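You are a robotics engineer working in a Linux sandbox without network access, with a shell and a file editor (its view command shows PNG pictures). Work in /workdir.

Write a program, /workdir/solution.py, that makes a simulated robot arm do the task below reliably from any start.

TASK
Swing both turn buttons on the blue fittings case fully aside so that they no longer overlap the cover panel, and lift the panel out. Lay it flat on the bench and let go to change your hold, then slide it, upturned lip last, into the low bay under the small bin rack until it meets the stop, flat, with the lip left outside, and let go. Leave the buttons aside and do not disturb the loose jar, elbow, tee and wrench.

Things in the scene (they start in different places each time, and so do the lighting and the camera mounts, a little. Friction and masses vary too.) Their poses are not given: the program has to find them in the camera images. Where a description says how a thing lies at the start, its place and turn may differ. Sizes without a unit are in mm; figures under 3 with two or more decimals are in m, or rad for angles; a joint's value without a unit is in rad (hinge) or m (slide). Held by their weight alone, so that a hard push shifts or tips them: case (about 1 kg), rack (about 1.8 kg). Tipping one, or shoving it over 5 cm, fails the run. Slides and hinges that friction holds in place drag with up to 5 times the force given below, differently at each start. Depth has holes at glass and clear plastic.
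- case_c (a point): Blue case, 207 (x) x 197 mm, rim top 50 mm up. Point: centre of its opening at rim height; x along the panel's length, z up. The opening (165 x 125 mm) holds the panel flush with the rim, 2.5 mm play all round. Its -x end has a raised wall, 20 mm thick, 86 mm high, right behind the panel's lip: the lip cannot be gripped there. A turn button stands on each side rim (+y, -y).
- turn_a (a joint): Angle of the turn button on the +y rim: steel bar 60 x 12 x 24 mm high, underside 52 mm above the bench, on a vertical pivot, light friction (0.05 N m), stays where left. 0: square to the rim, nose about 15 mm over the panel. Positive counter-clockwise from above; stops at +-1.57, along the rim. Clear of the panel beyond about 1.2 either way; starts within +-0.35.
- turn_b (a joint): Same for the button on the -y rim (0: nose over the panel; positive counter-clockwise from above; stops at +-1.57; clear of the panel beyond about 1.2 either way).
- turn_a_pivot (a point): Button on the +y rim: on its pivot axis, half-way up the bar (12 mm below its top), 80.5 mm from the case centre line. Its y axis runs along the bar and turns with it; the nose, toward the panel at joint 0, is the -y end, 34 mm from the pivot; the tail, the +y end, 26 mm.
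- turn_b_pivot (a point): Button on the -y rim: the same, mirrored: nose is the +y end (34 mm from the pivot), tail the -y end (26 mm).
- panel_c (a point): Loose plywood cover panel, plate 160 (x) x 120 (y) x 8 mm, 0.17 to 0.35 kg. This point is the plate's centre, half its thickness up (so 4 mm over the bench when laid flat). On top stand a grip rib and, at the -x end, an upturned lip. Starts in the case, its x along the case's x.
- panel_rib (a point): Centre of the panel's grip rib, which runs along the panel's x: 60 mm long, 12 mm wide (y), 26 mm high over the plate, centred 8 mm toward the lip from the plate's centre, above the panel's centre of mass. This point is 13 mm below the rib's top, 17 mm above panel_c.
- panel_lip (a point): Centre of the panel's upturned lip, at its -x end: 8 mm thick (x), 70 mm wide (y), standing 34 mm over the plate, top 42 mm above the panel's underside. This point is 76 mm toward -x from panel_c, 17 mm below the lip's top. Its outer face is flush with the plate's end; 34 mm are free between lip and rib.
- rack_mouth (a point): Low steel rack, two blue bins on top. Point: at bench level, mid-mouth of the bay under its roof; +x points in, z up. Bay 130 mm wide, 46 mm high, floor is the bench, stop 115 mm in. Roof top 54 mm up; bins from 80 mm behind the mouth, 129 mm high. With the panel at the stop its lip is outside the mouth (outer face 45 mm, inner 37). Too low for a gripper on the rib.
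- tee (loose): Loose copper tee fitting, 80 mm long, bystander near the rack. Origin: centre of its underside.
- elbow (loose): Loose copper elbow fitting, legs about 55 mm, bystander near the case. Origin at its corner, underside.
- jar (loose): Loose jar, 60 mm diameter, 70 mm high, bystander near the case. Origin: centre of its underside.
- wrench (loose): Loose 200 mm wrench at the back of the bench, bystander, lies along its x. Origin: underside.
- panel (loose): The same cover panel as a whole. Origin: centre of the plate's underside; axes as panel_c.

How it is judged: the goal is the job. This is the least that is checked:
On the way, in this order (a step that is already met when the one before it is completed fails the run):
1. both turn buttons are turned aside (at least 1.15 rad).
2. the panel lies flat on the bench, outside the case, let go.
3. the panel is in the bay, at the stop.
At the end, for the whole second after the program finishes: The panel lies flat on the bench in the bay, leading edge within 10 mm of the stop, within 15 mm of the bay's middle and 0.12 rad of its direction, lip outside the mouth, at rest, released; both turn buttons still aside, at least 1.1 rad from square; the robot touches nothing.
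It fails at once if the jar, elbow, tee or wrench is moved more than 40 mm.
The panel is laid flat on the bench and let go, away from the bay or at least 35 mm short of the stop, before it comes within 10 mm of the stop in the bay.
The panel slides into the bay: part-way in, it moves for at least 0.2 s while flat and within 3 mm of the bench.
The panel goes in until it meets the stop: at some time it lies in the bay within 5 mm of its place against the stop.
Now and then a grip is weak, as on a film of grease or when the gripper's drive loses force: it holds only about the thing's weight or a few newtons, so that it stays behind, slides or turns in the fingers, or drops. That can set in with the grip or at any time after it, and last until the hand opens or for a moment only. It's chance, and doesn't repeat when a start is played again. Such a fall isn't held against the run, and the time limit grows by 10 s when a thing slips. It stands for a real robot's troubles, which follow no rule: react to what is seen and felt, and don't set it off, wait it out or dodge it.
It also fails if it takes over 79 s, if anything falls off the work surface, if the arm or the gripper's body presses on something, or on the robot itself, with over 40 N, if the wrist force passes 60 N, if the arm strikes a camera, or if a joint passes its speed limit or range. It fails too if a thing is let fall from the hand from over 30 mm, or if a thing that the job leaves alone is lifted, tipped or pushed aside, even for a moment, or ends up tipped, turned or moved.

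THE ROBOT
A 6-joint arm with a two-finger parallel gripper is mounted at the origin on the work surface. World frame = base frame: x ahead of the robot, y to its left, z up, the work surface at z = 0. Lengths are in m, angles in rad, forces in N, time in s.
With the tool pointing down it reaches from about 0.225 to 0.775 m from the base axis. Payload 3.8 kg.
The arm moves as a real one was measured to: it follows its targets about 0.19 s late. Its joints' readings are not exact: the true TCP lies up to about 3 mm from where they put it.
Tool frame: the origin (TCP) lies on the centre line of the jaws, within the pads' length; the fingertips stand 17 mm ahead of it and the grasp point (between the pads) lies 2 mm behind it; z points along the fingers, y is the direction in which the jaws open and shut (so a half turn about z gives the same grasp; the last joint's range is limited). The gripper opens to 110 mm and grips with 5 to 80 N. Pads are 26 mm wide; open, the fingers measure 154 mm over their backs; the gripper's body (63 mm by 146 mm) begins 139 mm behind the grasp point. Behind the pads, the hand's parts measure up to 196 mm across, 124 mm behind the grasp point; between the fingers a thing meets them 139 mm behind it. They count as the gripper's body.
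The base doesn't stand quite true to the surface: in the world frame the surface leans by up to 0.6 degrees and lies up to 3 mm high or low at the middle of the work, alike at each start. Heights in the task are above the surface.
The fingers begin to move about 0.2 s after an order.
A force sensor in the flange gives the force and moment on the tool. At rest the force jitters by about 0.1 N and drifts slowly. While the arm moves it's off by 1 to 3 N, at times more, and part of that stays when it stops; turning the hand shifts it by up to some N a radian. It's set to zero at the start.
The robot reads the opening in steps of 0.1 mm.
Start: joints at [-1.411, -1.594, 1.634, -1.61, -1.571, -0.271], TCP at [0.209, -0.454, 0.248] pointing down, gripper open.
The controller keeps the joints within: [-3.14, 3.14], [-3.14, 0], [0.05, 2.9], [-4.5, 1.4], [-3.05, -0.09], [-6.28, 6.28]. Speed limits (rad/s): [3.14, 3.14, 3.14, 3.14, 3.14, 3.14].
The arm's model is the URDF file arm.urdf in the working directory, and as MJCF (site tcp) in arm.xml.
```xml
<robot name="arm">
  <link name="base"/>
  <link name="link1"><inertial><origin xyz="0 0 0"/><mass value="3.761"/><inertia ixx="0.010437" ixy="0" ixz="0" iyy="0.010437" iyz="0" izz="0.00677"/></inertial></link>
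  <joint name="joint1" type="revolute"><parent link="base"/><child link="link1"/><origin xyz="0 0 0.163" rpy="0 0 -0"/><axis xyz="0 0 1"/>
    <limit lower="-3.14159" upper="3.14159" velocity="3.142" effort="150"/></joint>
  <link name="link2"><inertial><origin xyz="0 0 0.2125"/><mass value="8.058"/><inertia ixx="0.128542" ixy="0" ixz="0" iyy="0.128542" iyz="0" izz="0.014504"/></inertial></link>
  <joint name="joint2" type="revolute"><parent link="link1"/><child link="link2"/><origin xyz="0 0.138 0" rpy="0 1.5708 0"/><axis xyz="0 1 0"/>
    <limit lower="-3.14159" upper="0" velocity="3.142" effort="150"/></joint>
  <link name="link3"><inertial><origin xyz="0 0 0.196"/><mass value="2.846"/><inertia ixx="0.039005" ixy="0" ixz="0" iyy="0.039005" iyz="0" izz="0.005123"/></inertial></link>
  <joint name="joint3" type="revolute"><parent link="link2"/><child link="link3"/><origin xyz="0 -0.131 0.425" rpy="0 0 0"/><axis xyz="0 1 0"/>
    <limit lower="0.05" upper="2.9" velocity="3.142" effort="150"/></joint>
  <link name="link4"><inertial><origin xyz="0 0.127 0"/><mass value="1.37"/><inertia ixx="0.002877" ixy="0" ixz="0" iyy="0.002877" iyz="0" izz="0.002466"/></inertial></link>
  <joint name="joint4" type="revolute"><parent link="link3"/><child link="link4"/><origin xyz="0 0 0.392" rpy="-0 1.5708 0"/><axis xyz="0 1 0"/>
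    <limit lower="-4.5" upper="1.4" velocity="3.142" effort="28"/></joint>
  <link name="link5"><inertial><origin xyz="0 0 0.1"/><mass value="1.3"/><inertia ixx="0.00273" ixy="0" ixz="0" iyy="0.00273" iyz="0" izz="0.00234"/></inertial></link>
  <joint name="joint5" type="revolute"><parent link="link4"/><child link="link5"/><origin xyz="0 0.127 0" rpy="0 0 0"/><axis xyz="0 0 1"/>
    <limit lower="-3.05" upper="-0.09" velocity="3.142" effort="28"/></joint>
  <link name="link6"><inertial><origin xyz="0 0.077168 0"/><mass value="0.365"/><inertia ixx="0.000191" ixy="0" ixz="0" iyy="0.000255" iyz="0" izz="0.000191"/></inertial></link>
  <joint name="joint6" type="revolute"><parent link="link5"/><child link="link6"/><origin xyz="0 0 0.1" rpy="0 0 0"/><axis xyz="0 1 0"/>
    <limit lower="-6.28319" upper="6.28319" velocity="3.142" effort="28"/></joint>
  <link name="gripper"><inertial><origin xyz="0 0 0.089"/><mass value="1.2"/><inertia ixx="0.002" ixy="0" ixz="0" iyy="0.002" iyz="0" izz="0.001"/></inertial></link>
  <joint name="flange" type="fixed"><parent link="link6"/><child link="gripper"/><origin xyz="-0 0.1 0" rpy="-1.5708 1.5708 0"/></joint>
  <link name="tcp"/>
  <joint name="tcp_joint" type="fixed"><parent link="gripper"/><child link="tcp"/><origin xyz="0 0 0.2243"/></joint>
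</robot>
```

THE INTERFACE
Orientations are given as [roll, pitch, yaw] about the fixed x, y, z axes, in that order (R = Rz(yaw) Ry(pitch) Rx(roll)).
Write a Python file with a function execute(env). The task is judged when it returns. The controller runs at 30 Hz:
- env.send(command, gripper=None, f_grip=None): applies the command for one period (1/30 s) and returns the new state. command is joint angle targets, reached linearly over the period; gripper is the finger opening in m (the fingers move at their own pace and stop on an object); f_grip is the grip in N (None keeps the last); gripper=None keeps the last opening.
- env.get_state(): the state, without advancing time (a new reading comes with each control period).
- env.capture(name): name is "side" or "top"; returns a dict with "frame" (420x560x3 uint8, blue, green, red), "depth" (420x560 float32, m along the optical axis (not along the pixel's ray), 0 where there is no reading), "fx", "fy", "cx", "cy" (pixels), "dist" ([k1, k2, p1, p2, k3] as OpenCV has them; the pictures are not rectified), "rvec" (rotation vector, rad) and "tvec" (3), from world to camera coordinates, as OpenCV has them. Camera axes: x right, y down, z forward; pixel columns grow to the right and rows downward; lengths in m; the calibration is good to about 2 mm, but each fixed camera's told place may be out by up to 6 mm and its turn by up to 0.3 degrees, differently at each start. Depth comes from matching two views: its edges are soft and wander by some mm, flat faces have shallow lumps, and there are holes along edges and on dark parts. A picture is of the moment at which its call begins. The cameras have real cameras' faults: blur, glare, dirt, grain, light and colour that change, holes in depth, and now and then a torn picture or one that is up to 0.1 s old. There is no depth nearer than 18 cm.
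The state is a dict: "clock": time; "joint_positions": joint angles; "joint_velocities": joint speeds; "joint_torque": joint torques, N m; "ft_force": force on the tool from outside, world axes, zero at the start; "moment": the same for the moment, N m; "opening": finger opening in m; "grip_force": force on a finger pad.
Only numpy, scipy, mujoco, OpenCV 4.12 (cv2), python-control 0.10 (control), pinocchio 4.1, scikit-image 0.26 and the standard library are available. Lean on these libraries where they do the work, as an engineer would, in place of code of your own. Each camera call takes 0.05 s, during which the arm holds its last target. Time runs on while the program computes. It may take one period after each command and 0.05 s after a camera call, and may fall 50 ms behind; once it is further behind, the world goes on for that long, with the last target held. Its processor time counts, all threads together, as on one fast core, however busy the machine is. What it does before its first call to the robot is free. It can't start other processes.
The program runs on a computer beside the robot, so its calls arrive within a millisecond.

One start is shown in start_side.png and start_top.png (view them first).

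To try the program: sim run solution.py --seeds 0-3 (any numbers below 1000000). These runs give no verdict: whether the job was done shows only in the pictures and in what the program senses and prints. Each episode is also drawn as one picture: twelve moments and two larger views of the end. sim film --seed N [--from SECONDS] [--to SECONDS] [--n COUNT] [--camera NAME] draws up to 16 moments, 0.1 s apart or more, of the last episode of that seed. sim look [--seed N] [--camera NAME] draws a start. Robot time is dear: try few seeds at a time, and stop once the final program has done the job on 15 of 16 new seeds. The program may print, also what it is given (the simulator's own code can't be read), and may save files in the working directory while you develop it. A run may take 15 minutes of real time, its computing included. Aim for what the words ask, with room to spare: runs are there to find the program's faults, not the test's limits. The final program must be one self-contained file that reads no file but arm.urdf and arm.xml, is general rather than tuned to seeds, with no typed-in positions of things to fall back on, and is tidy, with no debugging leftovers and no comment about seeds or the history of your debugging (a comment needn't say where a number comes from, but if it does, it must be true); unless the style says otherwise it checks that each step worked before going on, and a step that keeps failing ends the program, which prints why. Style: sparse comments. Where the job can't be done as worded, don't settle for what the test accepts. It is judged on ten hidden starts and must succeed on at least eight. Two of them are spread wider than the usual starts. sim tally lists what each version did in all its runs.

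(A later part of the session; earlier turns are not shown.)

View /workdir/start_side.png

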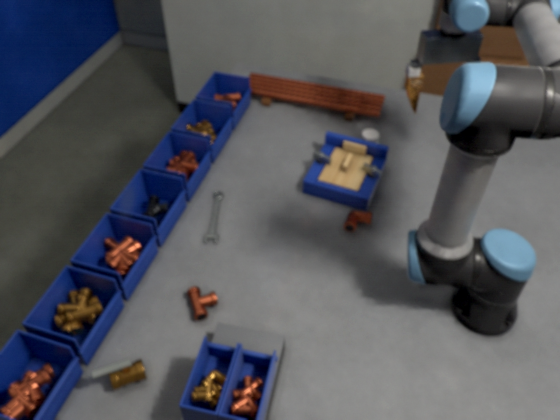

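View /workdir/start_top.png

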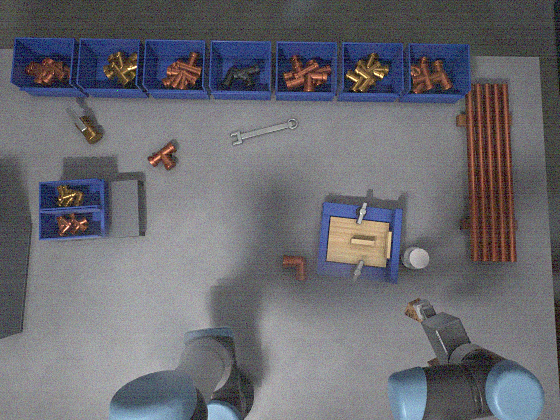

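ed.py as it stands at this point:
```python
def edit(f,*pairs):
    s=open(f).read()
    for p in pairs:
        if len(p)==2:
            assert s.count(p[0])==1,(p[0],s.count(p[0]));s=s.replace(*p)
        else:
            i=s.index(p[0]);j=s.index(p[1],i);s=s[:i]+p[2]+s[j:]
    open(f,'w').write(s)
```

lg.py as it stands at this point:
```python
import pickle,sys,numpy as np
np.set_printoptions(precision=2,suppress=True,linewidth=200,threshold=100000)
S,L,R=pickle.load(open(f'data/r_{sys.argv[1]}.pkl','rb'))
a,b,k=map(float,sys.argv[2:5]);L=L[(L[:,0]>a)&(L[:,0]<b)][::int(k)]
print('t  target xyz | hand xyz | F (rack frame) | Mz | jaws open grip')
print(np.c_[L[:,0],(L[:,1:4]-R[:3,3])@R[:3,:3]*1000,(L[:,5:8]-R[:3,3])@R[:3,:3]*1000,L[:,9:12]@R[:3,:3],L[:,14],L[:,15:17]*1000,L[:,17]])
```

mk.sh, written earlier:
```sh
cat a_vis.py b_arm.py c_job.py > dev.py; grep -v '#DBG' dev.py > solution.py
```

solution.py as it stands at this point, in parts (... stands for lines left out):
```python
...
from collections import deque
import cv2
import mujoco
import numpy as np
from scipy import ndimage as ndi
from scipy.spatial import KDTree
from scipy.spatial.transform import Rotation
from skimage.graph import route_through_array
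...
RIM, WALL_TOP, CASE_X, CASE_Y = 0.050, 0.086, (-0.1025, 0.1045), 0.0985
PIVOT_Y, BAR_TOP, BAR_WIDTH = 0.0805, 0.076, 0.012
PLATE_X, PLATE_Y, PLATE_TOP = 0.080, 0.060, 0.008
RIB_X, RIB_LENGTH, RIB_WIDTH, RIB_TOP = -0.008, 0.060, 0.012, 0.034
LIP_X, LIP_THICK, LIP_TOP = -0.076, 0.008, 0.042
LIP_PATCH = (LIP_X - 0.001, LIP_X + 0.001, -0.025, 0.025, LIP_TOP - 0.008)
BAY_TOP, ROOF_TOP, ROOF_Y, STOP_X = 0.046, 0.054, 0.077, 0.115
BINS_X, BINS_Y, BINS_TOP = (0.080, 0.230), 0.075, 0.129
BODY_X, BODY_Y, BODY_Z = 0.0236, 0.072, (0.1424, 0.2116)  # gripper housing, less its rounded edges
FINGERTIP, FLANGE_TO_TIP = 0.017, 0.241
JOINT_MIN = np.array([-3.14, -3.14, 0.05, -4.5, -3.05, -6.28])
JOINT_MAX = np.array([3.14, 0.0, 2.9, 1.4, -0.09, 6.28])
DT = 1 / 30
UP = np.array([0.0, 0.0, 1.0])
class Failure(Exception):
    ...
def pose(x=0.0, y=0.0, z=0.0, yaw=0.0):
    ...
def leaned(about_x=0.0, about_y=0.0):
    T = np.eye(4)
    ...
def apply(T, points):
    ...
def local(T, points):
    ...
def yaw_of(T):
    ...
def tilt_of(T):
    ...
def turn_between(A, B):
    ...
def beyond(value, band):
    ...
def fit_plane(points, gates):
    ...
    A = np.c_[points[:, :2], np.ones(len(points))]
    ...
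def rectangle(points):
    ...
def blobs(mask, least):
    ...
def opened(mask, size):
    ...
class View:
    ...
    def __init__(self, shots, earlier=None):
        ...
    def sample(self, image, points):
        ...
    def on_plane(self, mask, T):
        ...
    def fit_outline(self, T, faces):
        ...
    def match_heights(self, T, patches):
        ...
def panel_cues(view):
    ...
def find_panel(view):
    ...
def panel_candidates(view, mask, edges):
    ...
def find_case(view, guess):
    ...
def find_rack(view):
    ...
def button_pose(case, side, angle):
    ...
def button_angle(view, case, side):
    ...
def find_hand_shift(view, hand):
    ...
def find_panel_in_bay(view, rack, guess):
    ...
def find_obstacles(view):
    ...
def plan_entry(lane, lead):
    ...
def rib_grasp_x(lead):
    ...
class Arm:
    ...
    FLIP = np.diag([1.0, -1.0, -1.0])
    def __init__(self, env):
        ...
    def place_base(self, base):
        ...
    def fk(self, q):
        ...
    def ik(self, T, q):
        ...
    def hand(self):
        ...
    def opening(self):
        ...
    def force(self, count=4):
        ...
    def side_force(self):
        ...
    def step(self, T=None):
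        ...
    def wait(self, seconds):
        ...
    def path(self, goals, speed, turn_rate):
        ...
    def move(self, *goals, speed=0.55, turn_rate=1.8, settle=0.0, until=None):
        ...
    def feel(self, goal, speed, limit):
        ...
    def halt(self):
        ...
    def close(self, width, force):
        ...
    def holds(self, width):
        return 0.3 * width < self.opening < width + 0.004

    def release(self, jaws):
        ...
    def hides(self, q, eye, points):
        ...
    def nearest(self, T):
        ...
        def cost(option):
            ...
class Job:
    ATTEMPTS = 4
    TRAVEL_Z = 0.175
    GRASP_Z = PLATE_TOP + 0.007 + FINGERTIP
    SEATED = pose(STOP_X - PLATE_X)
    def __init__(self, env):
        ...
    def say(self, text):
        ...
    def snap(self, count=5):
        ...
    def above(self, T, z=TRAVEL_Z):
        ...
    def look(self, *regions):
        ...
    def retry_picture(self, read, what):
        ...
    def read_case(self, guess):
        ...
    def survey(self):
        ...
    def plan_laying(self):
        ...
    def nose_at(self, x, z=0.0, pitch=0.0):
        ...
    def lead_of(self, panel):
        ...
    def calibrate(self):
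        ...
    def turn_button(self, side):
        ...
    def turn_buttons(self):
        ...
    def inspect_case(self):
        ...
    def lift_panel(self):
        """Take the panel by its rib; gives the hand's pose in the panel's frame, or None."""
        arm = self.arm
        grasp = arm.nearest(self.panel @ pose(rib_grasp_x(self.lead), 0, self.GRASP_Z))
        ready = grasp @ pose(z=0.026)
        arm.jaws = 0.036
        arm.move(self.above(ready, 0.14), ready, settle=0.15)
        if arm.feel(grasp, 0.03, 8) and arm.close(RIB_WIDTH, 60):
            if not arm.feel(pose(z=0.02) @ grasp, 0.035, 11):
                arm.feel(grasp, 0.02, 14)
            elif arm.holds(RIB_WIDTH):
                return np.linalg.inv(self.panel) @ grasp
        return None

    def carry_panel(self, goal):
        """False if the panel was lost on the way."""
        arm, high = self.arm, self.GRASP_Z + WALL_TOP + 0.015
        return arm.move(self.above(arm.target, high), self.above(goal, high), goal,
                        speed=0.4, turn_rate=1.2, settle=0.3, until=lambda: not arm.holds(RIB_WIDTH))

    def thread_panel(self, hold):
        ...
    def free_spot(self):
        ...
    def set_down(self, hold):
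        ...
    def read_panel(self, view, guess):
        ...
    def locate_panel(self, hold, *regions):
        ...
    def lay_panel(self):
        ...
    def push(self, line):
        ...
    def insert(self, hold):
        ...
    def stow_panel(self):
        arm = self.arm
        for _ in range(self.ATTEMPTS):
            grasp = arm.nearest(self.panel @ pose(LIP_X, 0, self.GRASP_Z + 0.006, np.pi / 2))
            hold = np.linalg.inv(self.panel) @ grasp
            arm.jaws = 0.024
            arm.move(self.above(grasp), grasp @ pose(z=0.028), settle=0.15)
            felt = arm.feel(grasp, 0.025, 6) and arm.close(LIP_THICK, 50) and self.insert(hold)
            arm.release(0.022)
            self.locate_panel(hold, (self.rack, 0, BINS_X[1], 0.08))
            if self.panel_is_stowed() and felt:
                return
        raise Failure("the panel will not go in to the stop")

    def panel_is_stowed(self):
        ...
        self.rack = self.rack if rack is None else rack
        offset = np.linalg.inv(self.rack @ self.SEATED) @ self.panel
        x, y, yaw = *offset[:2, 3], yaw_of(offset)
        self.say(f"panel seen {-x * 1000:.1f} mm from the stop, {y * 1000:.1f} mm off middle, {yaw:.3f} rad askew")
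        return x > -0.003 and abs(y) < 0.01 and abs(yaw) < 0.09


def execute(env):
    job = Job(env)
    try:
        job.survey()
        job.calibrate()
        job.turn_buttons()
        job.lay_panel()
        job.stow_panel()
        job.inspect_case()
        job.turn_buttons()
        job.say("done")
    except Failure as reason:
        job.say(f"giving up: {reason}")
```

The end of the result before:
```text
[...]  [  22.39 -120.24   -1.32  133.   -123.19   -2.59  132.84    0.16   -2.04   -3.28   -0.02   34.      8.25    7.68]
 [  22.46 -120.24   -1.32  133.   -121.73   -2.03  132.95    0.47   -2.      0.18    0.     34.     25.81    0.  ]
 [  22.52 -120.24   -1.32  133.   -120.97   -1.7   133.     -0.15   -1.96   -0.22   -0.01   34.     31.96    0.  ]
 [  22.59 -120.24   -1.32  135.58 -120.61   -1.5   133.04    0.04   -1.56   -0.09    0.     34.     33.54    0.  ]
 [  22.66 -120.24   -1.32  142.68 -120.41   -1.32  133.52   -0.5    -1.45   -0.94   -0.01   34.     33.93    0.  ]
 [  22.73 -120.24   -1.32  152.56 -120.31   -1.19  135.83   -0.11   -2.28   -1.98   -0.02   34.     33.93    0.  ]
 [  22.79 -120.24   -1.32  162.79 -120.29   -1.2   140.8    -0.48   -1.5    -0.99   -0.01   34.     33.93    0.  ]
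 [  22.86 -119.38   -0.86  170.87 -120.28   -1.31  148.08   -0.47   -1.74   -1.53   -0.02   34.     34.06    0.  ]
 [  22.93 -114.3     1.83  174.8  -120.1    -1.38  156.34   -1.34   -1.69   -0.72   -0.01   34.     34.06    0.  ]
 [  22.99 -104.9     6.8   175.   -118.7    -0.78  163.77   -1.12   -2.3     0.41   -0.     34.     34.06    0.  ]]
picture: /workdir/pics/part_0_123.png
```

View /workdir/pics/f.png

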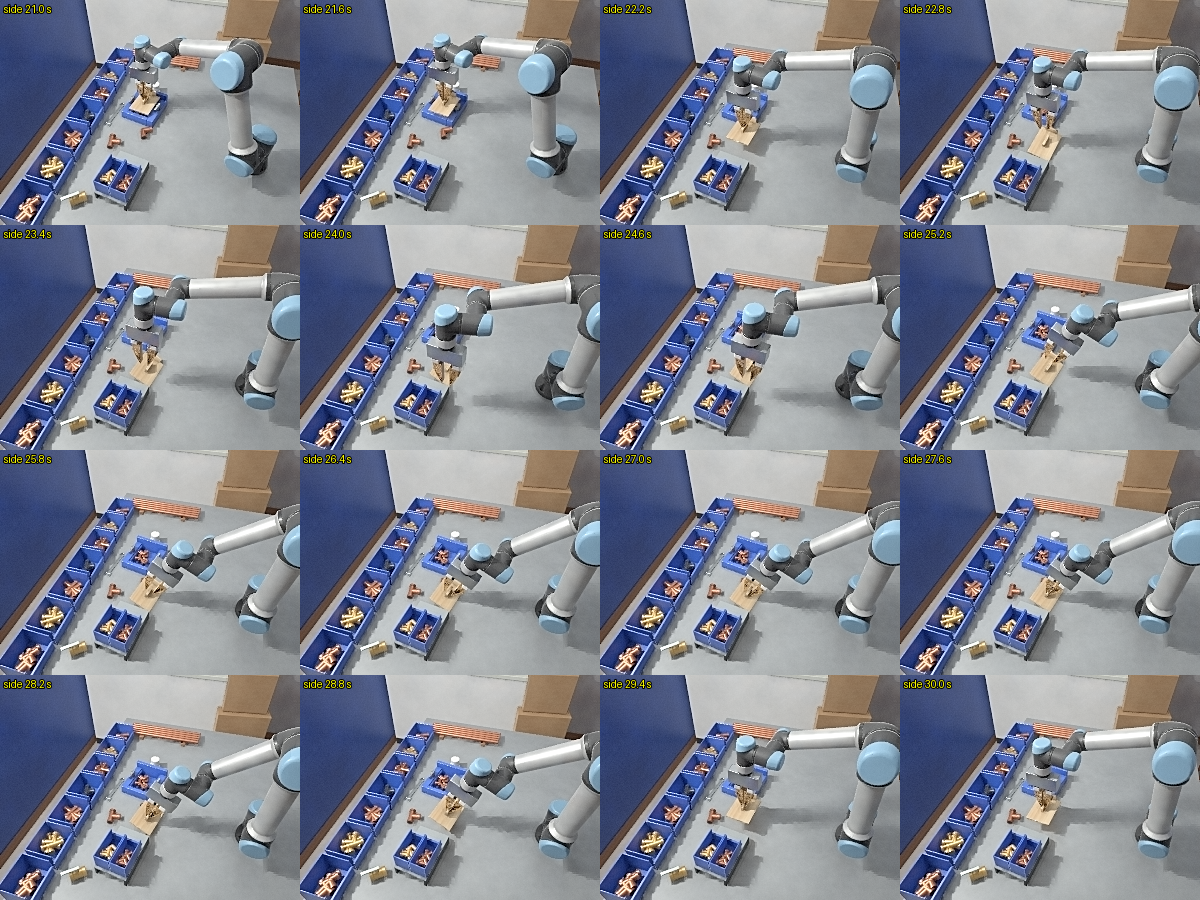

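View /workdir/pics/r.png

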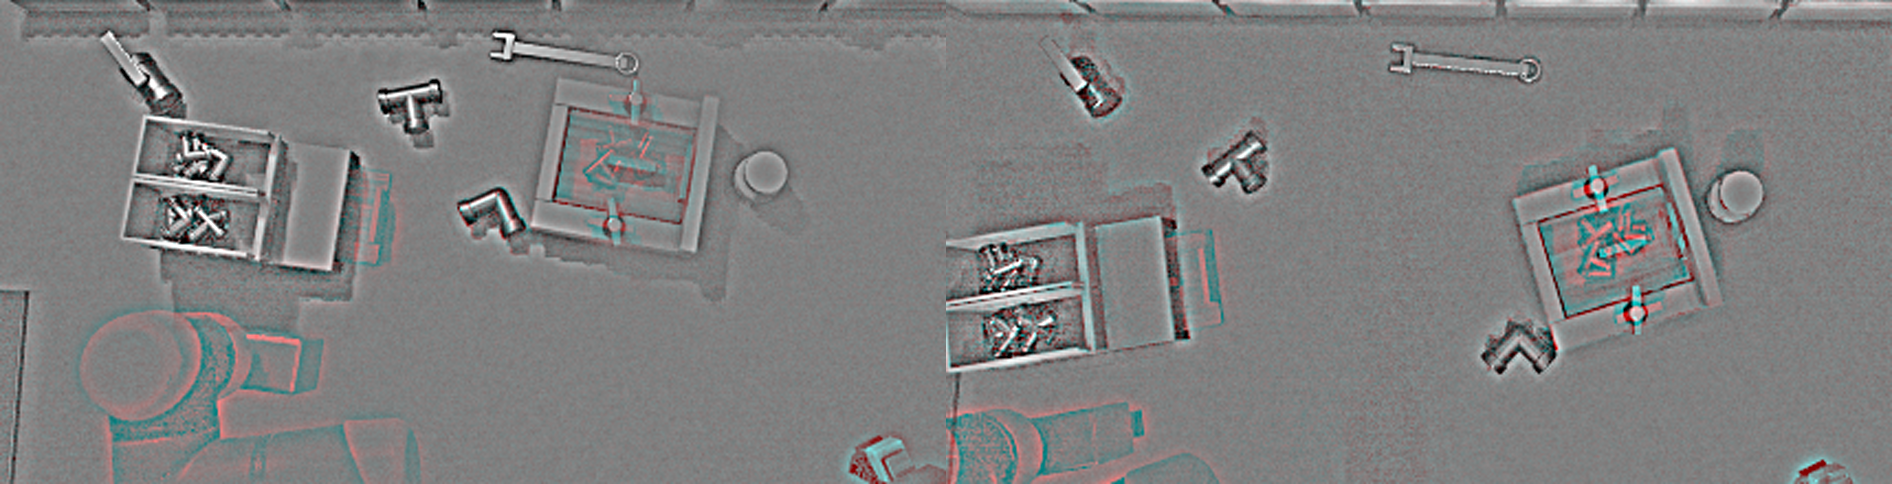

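```bash
cd /workdir; python3 - <<'E'
from ed import edit
edit('b_arm.py',("""        return 0.3 * width < self.opening < width + 0.004
""","""        return not self.empty() and self.opening < width + 0.004

    def empty(self):
        return self.opening < 0.0015 and self.state["grip_force"] < 2
"""))
edit('c_job.py',("until=lambda: not arm.holds(RIB_WIDTH)","until=arm.empty"),("close(RIB_WIDTH, 60)","close(RIB_WIDTH, 45)"),("close(LIP_THICK, 50)","close(LIP_THICK, 35)"),
("def execute(env):\n    job = Job(env)","def execute(env):\n    job = Job(env)"))
E
sh mk.sh; cat dev.py inj.py > drop.py; sim run drop.py --seeds 123 | grep -v -E '^ +(button|hand|case|give|rack)'; cat solution.py | sed -n '/^class Arm/,$p'; awk 'length>120' solution.py
```

```text
seed 123: ran (50.21 s, 0.07 s of it while the program computed)
  peaks (forces smoothed over 0.04 s; joint_speed as a share of its limit): {'wrist_N': 7.51, 'joint_speed': 0.57}
  printed:
       panel [-0.5, -0.0, -0.5, -0.0, -0.5] 0.96 0.97 0.026 0.0498 [ 0.6091 -0.1931  0.042 ] 1.3992
       room -0.019
       entry 61 lead 0.049 clear 0.012 pitch 0.2
    [  2.6 s] buttons at 0.37 and -0.00 rad
       close t=5.8 0.0098 39.8
       close t=12.0 0.01 39.8
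    [ 16.7 s] buttons at 1.52 and -1.58 rad
       panel [-0.5, -0.0, -0.5, -0.0, 0.5] 1.0 0.95 0.024 0.05 [ 0.6092 -0.1928  0.042 ] 1.4006
       close t=20.1 0.0094 45.0
       panel [-0.5, -0.0, -0.5, -0.5, -0.0] 1.0 0.97 0.031 0.0497 [ 0.6095 -0.1922  0.042 ] 1.4059
    [ 23.0 s] panel did not arrive at the bay
       close t=26.3 0.009 45.0
       down [-0.0004  0.0001 -0.0008] 45
       stowed [-4.0, -0.0, -0.0, 0.5, -0.0] 0.86 1.0 [-0.0312  0.0001  0.    ]
    [ 38.7 s] panel lies flat on the bench, let go
       close t=42.8 0.0055 35.0
       push [ 0.0006  0.     -0.0002] 3.8 0.6 -1.5 0.0007
       stowed [1.0, -0.0, -0.0, -0.3, -0.0] 0.96 1.0 [0.0356 0.0003 0.    ]
    [ 48.2 s] panel seen -0.5 mm from the stop, 0.5 mm off middle, 0.003 rad askew
    [ 48.9 s] buttons at 1.50 and -1.55 rad
    [ 48.9 s] done
    data/r_148572.pkl
seed 123 drawn, picture: /workdir/pics/film_90_123.png
1 run
class Arm:
    """Cartesian moves of the hand frame: at the TCP, z up along the fingers, jaws closing along y."""
    FLIP = np.diag([1.0, -1.0, -1.0])

    def __init__(self, env):
        self.model = mujoco.MjModel.from_xml_path("arm.xml")
        self.data = mujoco.MjData(self.model)
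        self.env = env
        self.base = np.eye(4)
        self.state = env.get_state()
        self.q = np.array(self.state["joint_positions"])
        self.target = self.fk(self.q)
        self.jaws, self.grip = 0.110, 40.0
        self.forces = deque([self.state["ft_force"]], maxlen=8)

    def place_base(self, base):
        self.base = base
        self.target = self.fk(self.q)

    def fk(self, q):
        self.data.qpos[:] = q
        mujoco.mj_kinematics(self.model, self.data)
        T = pose(*self.data.site_xpos[0])
        T[:3, :3] = self.data.site_xmat[0].reshape(3, 3) @ self.FLIP
        return self.base @ T

    def ik(self, T, q):
        jacobian = np.zeros((6, 6))
        for _ in range(40):
            now = self.fk(q)
            error = np.r_[T[:3, 3] - now[:3, 3], turn_between(now, T)]
            if abs(error).max() < 1e-5:
                return q if np.all((q > JOINT_MIN + 0.03) & (q < JOINT_MAX - 0.03)) else None
            mujoco.mj_comPos(self.model, self.data)
            mujoco.mj_jacSite(self.model, self.data, jacobian[:3], jacobian[3:], 0)
            change = np.linalg.solve(jacobian.T @ jacobian + 1e-6 * np.eye(6), jacobian.T @ error)
            q = q + change * min(1, 0.4 / abs(change).max())
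        return None

    @property
    def hand(self):
        return self.fk(self.state["joint_positions"])

    @property
    def opening(self):
        return self.state["opening"]

    def force(self, count=4):
        return np.mean(list(self.forces)[-count:], 0)

    def side_force(self):
        """Level force at the fingers of the upright hand, from the moment, which is far quieter than the force."""
        return np.cross(UP, self.state["moment"]) / FLANGE_TO_TIP

    def step(self, T=None):
        if T is not None:
            q = self.ik(T, self.q)
            if q is None or abs(q - self.q).max() > 2.8 * DT:
                raise Failure(f"the arm cannot follow the path at {T[:3, 3].round(3)}")
            self.q, self.target = q, T
        self.state = self.env.send(self.q, gripper=self.jaws, f_grip=self.grip)
        self.forces.append(self.state["ft_force"])

    def wait(self, seconds):
        for _ in range(round(seconds / DT)):
            self.step()

    def path(self, goals, speed, turn_rate):
        """Poses along straight legs, each of which starts while the one before is still slowing."""
        start = last = self.target
        legs, end, span = [], 0.0, 0.0
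        for goal in goals:
            shift, turn = goal[:3, 3] - last[:3, 3], turn_between(last, goal)
            distance, angle = np.linalg.norm(shift), np.linalg.norm(turn)
            duration = max(1.6 * distance / speed, np.sqrt(5 * distance / 1.2),
                           1.6 * angle / turn_rate, np.sqrt(5 * angle / 6), 0.1)
            begin = end - 0.3 * min(span, duration)
            legs.append((begin, duration, shift, turn))
            last, end, span = goal, begin + duration, duration
        for t in np.arange(DT, end + DT, DT):
            T = start.copy()
            for begin, duration, shift, turn in legs:
                share = (1 - np.cos(np.pi * np.clip((t - begin) / duration, 0, 1))) / 2
                T[:3, 3] += share * shift
                T[:3, :3] = Rotation.from_rotvec(share * turn).as_matrix() @ T[:3, :3]
            yield T

    def move(self, *goals, speed=0.55, turn_rate=1.8, settle=0.0, until=None):
        """True if the move was completed, False if `until` cut it short."""
        for T in self.path(goals, speed, turn_rate):
            self.step(T)
            if until and until():
                return False
        self.wait(settle)
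        return True

    def feel(self, goal, speed, limit):
        """Creep straight to the goal's position; False if a force over `limit` stood in the way."""
        start, rest = self.target, self.force()
        shift = goal[:3, 3] - start[:3, 3]
        distance = np.linalg.norm(shift) + 1e-9
        for t in np.arange(DT, distance / speed + 0.25, DT):
            self.step(pose(*shift * min(t * speed / distance, 1)) @ start)
            if (rest - self.force(1)) @ shift / distance > limit:
                self.halt()
                return False
        return True

    def halt(self):
        self.step(pose(*self.hand[:3, 3] - self.target[:3, 3]) @ self.target)

    def close(self, width, force):
        """True if the jaws now hold something of this width firmly."""
        self.grip = force
        while self.jaws > 0:
            self.jaws = max(self.jaws - 0.07 * DT, 0.0)
            self.step()
        self.wait(0.35)
        return self.holds(width) and self.state["grip_force"] > 0.3 * force

    def holds(self, width):
        return not self.empty() and self.opening < width + 0.004

    def empty(self):
        return self.opening < 0.0015 and self.state["grip_force"] < 2

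    def release(self, jaws):
        self.jaws = jaws
        for _ in range(30):
            self.step()
            if self.opening > jaws - 0.003:
                break

    def hides(self, q, eye, points):
        """Whether the arm, as a chain of balls, would stand between the eye and any of the points."""
        hand = self.fk(q)
        joints = apply(self.base, self.data.xpos[2:])
        elbow = joints[1] + 0.131 * self.data.xmat[2].reshape(3, 3)[:, 1]
        links = [(joints[0], elbow, 0.07), (elbow, joints[1], 0.08), (joints[-1], hand[:3, 3], 0.04),
                 (*apply(hand, [(0, -0.05, 0.17), (0, 0.05, 0.17)]), 0.05)]
        links += [(a, b, 0.06) for a, b in zip(joints[1:], joints[2:])]
        sight = (points - eye) / np.linalg.norm(points - eye, axis=1, keepdims=True)
        return any(np.linalg.norm(np.cross(np.linspace(a, b, 8)[:, None] - eye, sight), axis=2).min() < radius
                   for a, b, radius in links)

    def nearest(self, T):
        """T, or the same grasp half a turn round, whichever the wrist reaches sooner."""
        def cost(option):
            turn = turn_between(self.target, option)[2]
            return abs(turn) + 10 * (abs(self.q[5] - turn) > 4.0)
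        return min((T, T @ pose(yaw=np.pi)), key=cost)


class Job:
    ATTEMPTS = 4
    TRAVEL_Z = 0.175
    GRASP_Z = PLATE_TOP + 0.007 + FINGERTIP
    SEATED = pose(STOP_X - PLATE_X)

    def __init__(self, env):
        self.env, self.arm = env, Arm(env)
        self.view = self.case = self.rack = self.panel = None
        self.obstacles = self.room = self.lead = self.spot = self.entry = None
        self.angles = {}

    def say(self, text):
        print(f"[{self.arm.state['clock']:5.1f} s] {text}")

    def snap(self, count=5):
        shots = [self.env.capture("top") for _ in range(count)]
        self.view = View(shots, self.view)
        self.arm.step()
        return self.view

    def above(self, T, z=TRAVEL_Z):
        return pose(z=max(z - T[2, 3], 0)) @ T

    def look(self, *regions):
        """Picture the regions (pose, x0, x1, half width) from the nearest arm pose that leaves them in view."""
        arm = self.arm
        points = np.vstack([apply(T, [(x, y, 0.03) for x in np.linspace(x0, x1, 4) for y in (-half, 0, half)])
                            for T, x0, x1, half in regions])
        here = self.above(arm.target)
        options = [pose(r * np.cos(a), r * np.sin(a), self.TRAVEL_Z, yaw_of(here))
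                   for r in (0.32, 0.42, 0.52, 0.62) for a in np.arange(-1.2, 1.35, 0.15)]
        for option in sorted(options, key=lambda T: np.linalg.norm(T[:3, 3] - here[:3, 3])):
            if np.linalg.norm(np.linspace(here[:2, 3], option[:2, 3], 10)[1:], axis=1).min() < 0.27:
                continue
            q = arm.ik(option, arm.q)
            if q is not None and not arm.hides(q, self.view.eye, points):
                arm.move(here, option, settle=0.2)
                return self.snap()
        raise Failure("no arm pose leaves the camera a clear view")

    def retry_picture(self, read, what):
        """Apply `read` to the latest view, taking new pictures while it finds nothing."""
        for _ in range(self.ATTEMPTS):
            result = read(self.view)
            if result is not None:
                return result
            self.snap(8)
        raise Failure(f"cannot make out {what}")

    def read_case(self, guess):
        self.case = self.retry_picture(lambda view: find_case(view, guess), "the case")
        for side in (1, -1):
            self.angles[side] = self.retry_picture(lambda view: button_angle(view, self.case, side), "a button")

    def survey(self):
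        self.snap(8)
        self.read_case(self.retry_picture(find_panel, "the panel"))
        self.rack = self.retry_picture(find_rack, "the rack")
        self.plan_laying()

    def plan_laying(self):
        """Lay the panel before the mouth where the bench is free, else with its nose already in the bay."""
        self.obstacles = find_obstacles(self.view)
        lane = local(self.rack, self.obstacles)
        lane = lane[(lane[:, 0] < -0.035) & (abs(lane[:, 1]) < PLATE_Y + 0.008)]
        self.room = -lane[:, 0].max(initial=-1) - 2 * PLATE_X
        self.lead = max(0.03 - self.room, -0.02)
        if self.lead > -0.01:
            self.lead = np.clip(self.lead, 0.022, 0.072)
            self.entry = plan_entry(lane, self.lead)
            if self.entry is None:
                raise Failure("something lies too close before the bay to get the panel in without touching it")
        self.spot = self.nose_at(self.lead)

    def nose_at(self, x, z=0.0, pitch=0.0):
        return self.rack @ pose(x, 0, z) @ leaned(about_y=pitch) @ pose(-PLATE_X)

    def lead_of(self, panel):
        return local(self.rack, apply(panel, [PLATE_X, 0, 0]))[0]

    def calibrate(self):
        """Show the hand to the camera, so that the arm can work in the camera's coordinates."""
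        arm = self.arm
        arm.jaws = 0.0
        for ahead, aside, tilt in ((0.1, 0, 0.7), (0.1, 0.06, 0.55), (0.14, -0.06, 0.8)):
            T = pose(self.view.eye[0] + ahead, self.view.eye[1] + aside, 0.14) @ leaned(about_y=-tilt)
            arm.move(arm.nearest(T), settle=0.45)
            shift = find_hand_shift(self.snap(), arm.hand)
            if shift is not None:
                a, b, _ = self.view.bench
                middle = (self.case[:3, 3] + self.rack[:3, 3]) / 2
                arm.place_base(pose(*middle) @ leaned(-b, a) @ pose(*shift - middle))
                return
        raise Failure("cannot make out the gripper")

    def turn_button(self, side):
        arm, angle = self.arm, self.angles[side]
        grasp = arm.nearest(button_pose(self.case, side, angle) @ pose(z=RIM + 0.009 + FINGERTIP, yaw=np.pi / 2))
        arm.jaws = 0.038
        arm.move(self.above(arm.target, 0.125), self.above(grasp, 0.125), grasp @ pose(z=0.024), settle=0.15)
        reached, rest = arm.feel(grasp, 0.03, 8), arm.side_force()
        if reached and arm.close(BAR_WIDTH, 40):
            turned, give = grasp @ pose(yaw=np.copysign(1.55, angle) - angle), np.zeros(3)
            for T in [*arm.path([turned], 0.1, 1.1), *4 * [turned]]:
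                give += 0.0015 * DT * beyond(arm.side_force() - rest, 0.4)  # yield, or the case gets dragged along
                arm.step(pose(*np.clip(give, -0.008, 0.008)) @ T)
                if not arm.holds(BAR_WIDTH):
                    break
        arm.release(0.032)

    def turn_buttons(self):
        for attempt in range(self.ATTEMPTS + 1):
            self.say(f"buttons at {self.angles[1]:.2f} and {self.angles[-1]:.2f} rad")
            pending = [side for side, angle in self.angles.items() if abs(angle) < 1.35]
            if not pending:
                return
            if attempt == self.ATTEMPTS:
                raise Failure("a turn button will not go aside")
            for side in pending:
                self.turn_button(side)
            self.inspect_case()

    def inspect_case(self):
        self.look((self.case, *CASE_X, 0.11))
        self.read_case(self.case)

    def lift_panel(self):
        """Take the panel by its rib; gives the hand's pose in the panel's frame, or None."""
        arm = self.arm
        grasp = arm.nearest(self.panel @ pose(rib_grasp_x(self.lead), 0, self.GRASP_Z))
        ready = grasp @ pose(z=0.026)
        arm.jaws = 0.036
        arm.move(self.above(ready, 0.14), ready, settle=0.15)
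        if arm.feel(grasp, 0.03, 8) and arm.close(RIB_WIDTH, 45):
            if not arm.feel(pose(z=0.02) @ grasp, 0.035, 11):
                arm.feel(grasp, 0.02, 14)
            elif arm.holds(RIB_WIDTH):
                return np.linalg.inv(self.panel) @ grasp
        return None

    def carry_panel(self, goal):
        """False if the panel was lost on the way."""
        arm, high = self.arm, self.GRASP_Z + WALL_TOP + 0.015
        return arm.move(self.above(arm.target, high), self.above(goal, high), goal,
                        speed=0.4, turn_rate=1.2, settle=0.3, until=arm.empty)

    def thread_panel(self, hold):
        """Follow the planned entry, slowly where it is tight or low; back out and give False on a touch."""
        arm = self.arm
        times = np.cumsum(1 / np.clip(np.minimum(1500 * self.entry[:, 3], 330 * self.entry[:, 1]), 7, 18))
        trail, loads = [], deque(maxlen=6)
        for t in np.arange(times[0], times[-1] + 0.3, DT):
            trail.append(self.nose_at(*(np.interp(t, times, column) for column in self.entry.T[:3])) @ hold)
            arm.step(trail[-1])
            loads.append(np.r_[arm.side_force()[:2], arm.force(2)[2]])
            if np.any(abs(loads[-1] - loads[0]) > [2.2, 2.2, 5]) or not arm.holds(RIB_WIDTH):
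                self.say("the panel touched something on its way into the mouth")
                for T in trail[-7::-2]:
                    arm.step(T)
                return False
        return True

    def free_spot(self):
        """The nearest patch of bench with room all round the panel."""
        x, y = np.meshgrid(np.arange(0.2, 0.6, 0.02), np.arange(-0.4, 0.4, 0.02))
        places = np.c_[x.ravel(), y.ravel()][np.hypot(x, y).ravel() > 0.28]
        room = np.minimum(KDTree(self.obstacles[:, :2]).query(places)[0], 0.125)
        best = np.argmax(room - 0.01 * np.linalg.norm(places - self.spot[:2, 3], axis=1))
        return pose(*places[best], 0, yaw_of(self.rack))

    def set_down(self, hold):
        """Bring the held panel to its spot or, if it will not thread in, to a free patch for a fresh grip."""
        arm, down, threaded = self.arm, self.spot @ hold, False
        if self.entry is not None:
            threaded = self.carry_panel(self.nose_at(*self.entry[0, :3]) @ hold) and self.thread_panel(hold)
            if not threaded:
                down = self.free_spot() @ hold
        if not threaded:
            if not self.carry_panel(down @ pose(z=0.022)):
                return
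            if not arm.feel(down @ pose(z=0.005), 0.014, 6):
                arm.grip = 5  # it has slipped: ease the grip and let the bench level it
                arm.wait(0.3)
        arm.feel(down @ pose(z=-0.008), 0.006, 6)
        arm.wait(0.1)

    def read_panel(self, view, guess):
        in_bay = self.lead_of(guess) > 0.015 and abs(local(self.rack, guess[:3, 3])[1]) < 0.02
        panel = find_panel_in_bay(view, self.rack, guess) if in_bay else None
        return find_panel(view) if panel is None else panel

    def locate_panel(self, hold, *regions):
        """Step back and find the panel, which the hand last had in this hold."""
        guess = self.panel if hold is None else self.arm.hand @ np.linalg.inv(hold)
        guess = pose(*guess[:2, 3], 0, yaw_of(guess))
        self.panel = self.read_panel(self.look((guess, -0.1, 0.1, 0.08), *regions), guess)
        if self.panel is None:
            self.look((self.case, -0.14, 0.2, 0.14), (guess, -0.16, 0.16, 0.13))
            self.panel = self.retry_picture(lambda view: self.read_panel(view, guess), "the panel")

    def lay_panel(self):
        self.panel = self.retry_picture(find_panel, "the panel")
        for _ in range(self.ATTEMPTS):
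            hold = self.lift_panel()
            if hold is not None:
                self.set_down(hold)
            self.arm.release(0.034)
            self.locate_panel(hold)
            offset = np.linalg.inv(self.spot) @ self.panel
            if all(abs(offset[:3, 3]) < [0.025, 0.015, 0.004]) and abs(yaw_of(offset)) < 0.15 and tilt_of(offset) < 0.04:
                self.say("panel lies flat on the bench, let go")
                return
            self.say("panel did not arrive at the bay")
        raise Failure("cannot lay the panel on the bench at the bay")

    def push(self, line):
        """Slide the held panel toward the hand pose `line` and a little beyond, until it meets something.

        Gives how far short of `line` that was and the contact's moment about the vertical, or None.
        """
        arm, axes = self.arm, self.rack[:3, :3]
        offset = (arm.target[:3, 3] - line[:3, 3]) @ axes
        rest, weight, twist = arm.side_force(), arm.force(8)[2], arm.state["moment"][2]
        drags = deque([1.0] * 10, maxlen=20)
        speed, held = 0.0, 0
        while held < 8:
            x = offset[0]
            wanted = 0.005 if x > -0.005 else 0.015 if abs(x + STOP_X - 0.002) < 0.009 or x > -0.014 else 0.045
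            speed += np.clip(wanted - speed, -0.2 * DT, 0.2 * DT)
            offset[0] = min(x + speed * DT, 0.009)
            held += offset[0] == x
            drag, side, _ = (rest - arm.side_force()) @ axes
            offset[1] -= 0.0015 * DT * beyond(side, 1.2)
            offset[2] = np.clip(offset[2] + 0.00025 * DT * (arm.force()[2] - weight), -0.0025, 0.0015)
            arm.step(pose(*axes @ offset) @ line)
            drags.append(drag)
            if min(drag, drags[-2]) > min(np.median(drags) + 1.6, 7):
                arm.halt()
                return (line[:3, 3] - arm.hand[:3, 3]) @ axes[:, 0], arm.state["moment"][2] - twist
        return None

    def insert(self, hold):
        """Line the held panel up with the bay and slide it in; True if the stop was felt."""
        line = self.rack @ self.SEATED
        lead = self.lead_of(self.panel)
        for _ in range(self.ATTEMPTS):
            if lead < 0.015:
                lead = min(lead, max(-0.006, 0.02 - self.room))
            self.arm.move(line @ pose(lead - STOP_X) @ hold, speed=0.05, turn_rate=0.4, settle=0.35)
            contact = self.push(line @ hold)
            if contact is None:
                break
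            short, twist = contact
            if short < STOP_X - 0.015:
                return short < 0.008
            self.say("a corner caught the mouth of the bay")
            line, lead = line @ pose(y=-np.copysign(0.004, twist)), STOP_X - short
        return False

    def stow_panel(self):
        arm = self.arm
        for _ in range(self.ATTEMPTS):
            grasp = arm.nearest(self.panel @ pose(LIP_X, 0, self.GRASP_Z + 0.006, np.pi / 2))
            hold = np.linalg.inv(self.panel) @ grasp
            arm.jaws = 0.024
            arm.move(self.above(grasp), grasp @ pose(z=0.028), settle=0.15)
            felt = arm.feel(grasp, 0.025, 6) and arm.close(LIP_THICK, 35) and self.insert(hold)
            arm.release(0.022)
            self.locate_panel(hold, (self.rack, 0, BINS_X[1], 0.08))
            if self.panel_is_stowed() and felt:
                return
        raise Failure("the panel will not go in to the stop")

    def panel_is_stowed(self):
        rack = find_rack(self.view)
        self.rack = self.rack if rack is None else rack
        offset = np.linalg.inv(self.rack @ self.SEATED) @ self.panel
        x, y, yaw = *offset[:2, 3], yaw_of(offset)
        self.say(f"panel seen {-x * 1000:.1f} mm from the stop, {y * 1000:.1f} mm off middle, {yaw:.3f} rad askew")
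        return x > -0.003 and abs(y) < 0.01 and abs(yaw) < 0.09


def execute(env):
    job = Job(env)
    try:
        job.survey()
        job.calibrate()
        job.turn_buttons()
        job.lay_panel()
        job.stow_panel()
        job.inspect_case()
        job.turn_buttons()
        job.say("done")
    except Failure as reason:
        job.say(f"giving up: {reason}")
            if all(abs(offset[:3, 3]) < [0.025, 0.015, 0.004]) and abs(yaw_of(offset)) < 0.15 and tilt_of(offset) < 0.04:
```

```bash
cd /workdir; python3 lg.py 148572 19.7 21.5 1; python3 lg.py 148572 26 30 5
```

```text
t  target xyz | hand xyz | F (rack frame) | Mz | jaws open grip
[[  19.71 -353.11 -101.17   83.42 -353.11 -101.17   83.44   -0.99   -2.14   -0.63   -0.03    1.     17.29    0.  ]
 [  19.74 -353.11 -101.17   83.42 -353.08 -101.14   83.42   -0.83   -2.35   -0.61   -0.02    0.     14.93    0.  ]
 [  19.77 -353.11 -101.17   83.42 -353.11 -101.16   83.41   -0.61   -1.73   -0.11   -0.04    0.     12.58    0.56]
 [  19.81 -353.11 -101.17   83.42 -353.13 -101.14   83.4    -0.65   -1.88   -0.29   -0.04    0.     10.35   10.6 ]
 [  19.84 -353.11 -101.17   83.42 -353.09 -101.15   83.43   -0.51   -1.81   -0.12   -0.06    0.      9.43   44.99]
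 [  19.88 -353.11 -101.17   83.42 -353.09 -101.13   83.39   -0.88   -1.68   -0.01   -0.07    0.      9.43   44.99]
 [  19.91 -353.11 -101.17   83.42 -353.1  -101.12   83.38   -0.82   -2.06   -0.07   -0.07    0.      9.43   44.99]
 [  19.94 -353.11 -101.17   83.42 -353.11 -101.14   83.42   -0.85   -2.14    0.01   -0.06    0.      9.43   44.99]
 [  19.98 -353.11 -101.17   83.42 -353.12 -101.13   83.42   -0.81   -1.95   -0.05   -0.07    0.      9.43   44.99]
 [  20.01 -353.11 -101.17   83.42 -353.11 -101.14   83.42   -0.75   -2.06   -0.36   -0.06    0.      9.43   44.99]
 [  20.04 -353.11 -101.17   83.42 -353.09 -101.15   83.41   -0.5    -1.72   -0.22   -0.07    0.      9.43   44.99]
 [  20.07 -353.11 -101.17   83.42 -353.09 -101.14   83.41   -0.81   -1.78   -0.4    -0.07    0.      9.43   44.99]
 [  20.11 -353.11 -101.17   84.59 -353.1  -101.14   83.41   -0.86   -1.86   -0.63   -0.07    0.      9.43   44.99]
 [  20.14 -353.11 -101.17   85.76 -353.12 -101.14   83.45   -1.04   -2.69   -1.43   -0.06    0.      9.43   44.99]
 [  20.18 -353.11 -101.17   86.92 -353.03 -101.04   83.47   -0.88   -2.06   -3.46   -0.03    0.      9.43   44.99]
 [  20.21 -353.11 -101.17   88.09 -352.99 -100.91   83.67   -0.81   -2.3    -4.13   -0.02    0.      9.43   44.99]
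 [  20.24 -353.11 -101.17   89.26 -352.96 -100.88   84.14   -0.82   -2.05   -4.36   -0.03    0.      9.43   44.99]
 [  20.27 -353.11 -101.17   90.42 -352.98 -100.89   84.81   -1.23   -1.69   -4.5    -0.04    0.      9.43   44.99]
 [  20.31 -353.11 -101.17   91.59 -352.97 -100.91   85.65   -1.5    -1.67   -4.87   -0.04    0.      9.43   44.99]
 [  20.34 -353.11 -101.17   92.76 -352.99 -100.93   86.58   -1.15   -1.96   -4.4    -0.03    0.      9.43   44.99]
 [  20.38 -353.11 -101.17   93.92 -353.01 -100.92   87.56   -0.55   -1.79   -4.08   -0.02    0.      9.43   44.99]
 [  20.41 -353.11 -101.17   95.09 -353.   -100.96   88.62   -0.42   -1.57   -3.75   -0.01    0.      9.43   44.99]
 [  20.44 -353.11 -101.17   96.26 -352.97 -100.94   89.7    -0.3    -1.83   -3.44   -0.01    0.      9.43   44.99]
 [  20.48 -353.11 -101.17   97.42 -352.99 -100.97   90.81   -0.51   -1.79   -4.12   -0.02    0.      9.43   44.99]
 [  20.51 -353.11 -101.17   98.59 -353.04 -100.96   91.91   -0.96   -1.83   -3.34   -0.03    0.      8.52   26.61]
 [  20.54 -353.11 -101.17   99.76 -353.04 -101.01   93.12   -0.12   -1.5    -2.19    0.      0.      8.52   21.76]
 [  20.57 -353.11 -101.17  100.92 -353.04 -101.04   94.31   -0.3    -1.86   -0.88   -0.01    0.      5.37    0.  ]
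 [  20.61 -353.11 -101.17  102.09 -353.05 -101.14   95.59   -1.2    -1.52   -0.54   -0.02    0.      2.62    0.  ]
 [  20.64 -353.11 -101.17  103.26 -353.09 -101.19   96.86   -0.88   -1.94   -0.54   -0.01    0.      1.31    0.  ]
 [  20.68 -353.11 -101.17  103.42 -353.09 -101.16   97.99   -0.18   -0.94   -1.31   -0.01    0.      0.66    0.  ]
 [  20.71 -353.11 -101.17  103.42 -353.11 -101.19   99.15   -0.91   -1.54   -0.42   -0.03    0.      0.52    0.  ]
 [  20.74 -353.11 -101.17  103.42 -353.09 -101.23  100.22   -0.79   -1.93    0.17   -0.02    0.      0.39    0.  ]
 [  20.77 -353.11 -101.17  103.42 -353.15 -101.25  101.08   -1.03   -1.69   -0.23   -0.02    0.      0.39    0.  ]
 [  20.81 -353.11 -101.17  103.42 -353.14 -101.22  101.72   -0.78   -2.29   -0.35   -0.02    0.      0.39    0.  ]
 [  20.84 -353.11 -101.17  103.42 -353.12 -101.22  102.21   -0.82   -1.85    0.19   -0.02    0.      0.39    0.  ]
 [  20.88 -353.11 -101.17  103.42 -353.13 -101.21  102.56   -0.82   -2.02   -0.56   -0.03    0.      0.39    0.  ]
 [  20.91 -353.11 -101.17  103.42 -353.13 -101.21  102.83   -1.08   -2.04   -0.52   -0.03   34.      0.39    0.  ]
 [  20.94 -353.11 -101.17  103.42 -353.11 -101.2   102.97   -1.02   -2.02   -0.77   -0.03   34.      0.39    0.  ]
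 [  20.98 -353.11 -101.17  103.42 -353.13 -101.2   103.12   -1.57   -2.23   -0.68   -0.03   34.      0.39    0.  ]
 [  21.01 -353.11 -101.17  103.42 -353.14 -101.19  103.2    -1.58   -1.68   -0.87   -0.01   34.      0.39    0.  ]
 [  21.04 -353.11 -101.17  103.42 -353.12 -101.21  103.26   -1.26   -2.11   -0.93   -0.03   34.      0.39    0.  ]
 [  21.07 -353.11 -101.17  103.42 -353.13 -101.16  103.31   -1.02   -1.78   -0.56   -0.03   34.      0.39    0.  ]
 [  21.11 -353.11 -101.17  103.42 -353.11 -101.17  103.36   -1.05   -1.71   -0.54   -0.03   34.      5.24    0.  ]
 [  21.14 -353.11 -101.17  103.42 -353.12 -101.17  103.35   -1.18   -1.88   -0.73   -0.03   34.     14.67    0.  ]
 [  21.18 -353.11 -101.17  103.42 -353.11 -101.19  103.41   -0.94   -1.76   -0.55   -0.02   34.     24.24    0.  ]
 [  21.21 -353.11 -101.17  103.42 -353.13 -101.18  103.43   -1.39   -1.71   -0.48   -0.03   34.     29.21    0.  ]
 [  21.24 -353.11 -101.17  103.42 -353.12 -101.15  103.4    -1.12   -1.82   -0.74   -0.03   34.     31.57    0.  ]
 [  21.27 -353.11 -101.17  104.08 -353.11 -101.16  103.39   -1.35   -1.88   -0.93   -0.03   34.     32.75    0.  ]
 [  21.31 -353.11 -101.17  106.02 -353.11 -101.17  103.41   -0.84   -1.56   -0.79   -0.03   34.     33.41    0.  ]
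 [  21.34 -353.11 -101.17  109.18 -353.08 -101.12  103.52   -0.93   -1.76   -0.95   -0.03   34.     33.67    0.  ]
 [  21.38 -353.11 -101.17  113.44 -353.09 -101.08  103.91   -0.58   -1.37   -0.87   -0.02   34.     33.8     0.  ]
 [  21.41 -353.11 -101.17  118.65 -353.06 -101.04  104.76   -0.75   -1.87   -1.99   -0.02   34.     33.93    0.  ]
 [  21.44 -353.11 -101.17  124.61 -353.06 -100.99  106.27   -1.14   -1.67   -1.71   -0.03   34.     33.93    0.  ]
 [  21.48 -353.11 -101.17  131.1  -353.03 -100.97  108.52   -1.5    -1.68   -2.42   -0.03   34.     33.93    0.  ]]
t  target xyz | hand xyz | F (rack frame) | Mz | jaws open grip
[[  26.02 -354.38 -101.4    74.   -354.36 -101.39   73.99   -0.63   -1.31    0.01   -0.05    0.      9.04   45.04]
 [  26.19 -354.38 -101.4    74.   -354.37 -101.39   74.     -0.35   -1.79    0.09   -0.04    0.      9.04   45.  ]
 [  26.36 -354.38 -101.4    77.5  -354.33 -101.29   74.1    -0.4    -2.12   -3.34   -0.02    0.      8.91   45.  ]
 [  26.52 -354.38 -101.4    83.33 -354.27 -101.12   77.15   -0.31   -1.67   -4.2    -0.      0.      8.91   45.  ]
 [  26.69 -354.38 -101.4    89.17 -354.28 -101.18   82.51   -0.91   -1.55   -3.53   -0.02    0.      8.91   45.  ]
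 [  26.86 -354.38 -101.4    94.   -354.28 -101.18   88.23   -0.17   -2.36   -4.68   -0.01    0.      8.91   45.  ]
 [  27.02 -354.38 -101.4    94.   -354.32 -101.23   92.41   -1.62   -1.96   -3.2    -0.03    0.      8.91   45.  ]
 [  27.19 -354.38 -101.4   103.61 -354.26 -101.12   93.9    -1.23   -1.9    -4.62   -0.02    0.      8.91   45.  ]
 [  27.36 -354.2  -101.32  127.04 -354.25 -101.06  104.57   -0.9    -1.71   -5.21   -0.02    0.      8.91   45.  ]
 [  27.52 -336.32  -93.67  133.   -352.41 -100.58  123.09   -1.51   -3.61   -3.7    -0.01    0.      8.91   45.  ]
 [  27.69 -293.33  -75.27  133.   -334.24  -92.86  130.77   -2.87   -3.53   -2.87   -0.03    0.      8.91   45.  ]
 [  27.86 -235.93  -50.71  133.   -293.98  -76.17  132.47   -1.94   -2.44   -3.74   -0.02    0.      8.91   45.  ]
 [  28.02 -178.41  -26.1   133.   -239.54  -53.52  132.87   -0.97   -2.5    -4.19   -0.01    0.      8.91   45.  ]
 [  28.19 -135.11   -7.56  133.   -184.32  -29.98  132.92    0.91   -0.21   -3.59   -0.04    0.      8.91   45.  ]
 [  28.36 -116.79    0.27  131.59 -142.03  -11.3   132.86    0.75   -2.25   -4.21   -0.02    0.      8.91   45.  ]
 [  28.52 -116.57    0.37  120.09 -122.14   -2.31  129.63    0.37   -1.06   -2.83   -0.02    0.      8.91   45.  ]
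 [  28.69 -116.57    0.37  119.91 -117.57    0.07  122.3    -0.91   -2.29   -4.06   -0.03    0.      8.91   45.  ]
 [  28.86 -116.57    0.37  119.91 -116.74    0.52  120.1    -0.64   -2.27   -4.08   -0.02    0.      8.91   45.  ]
 [  29.02 -115.19    0.37  119.34 -116.57    0.57  119.64   -0.9    -1.84   -3.81   -0.01    0.      8.91   45.  ]
 [  29.19 -114.      0.37  116.06 -115.3     0.59  118.81    0.54   -0.95   -3.61   -0.01    0.      8.91   45.  ]
 [  29.36 -113.97    0.37  110.13 -114.15    0.6   115.58   -0.11   -1.57   -3.85   -0.02    0.      8.91   45.  ]
 [  29.52 -113.97    0.37  104.13 -113.93    0.59  110.24   -0.04   -1.39   -3.54   -0.      0.      8.91   45.  ]
 [  29.69 -113.97    0.37   98.13 -113.93    0.59  104.37   -0.59   -1.61   -3.71   -0.02    0.      8.91   45.  ]
 [  29.86 -113.55    0.37   92.44 -113.94    0.59   98.41   -0.55   -1.07   -3.62   -0.01    0.      8.91   45.  ]]
```

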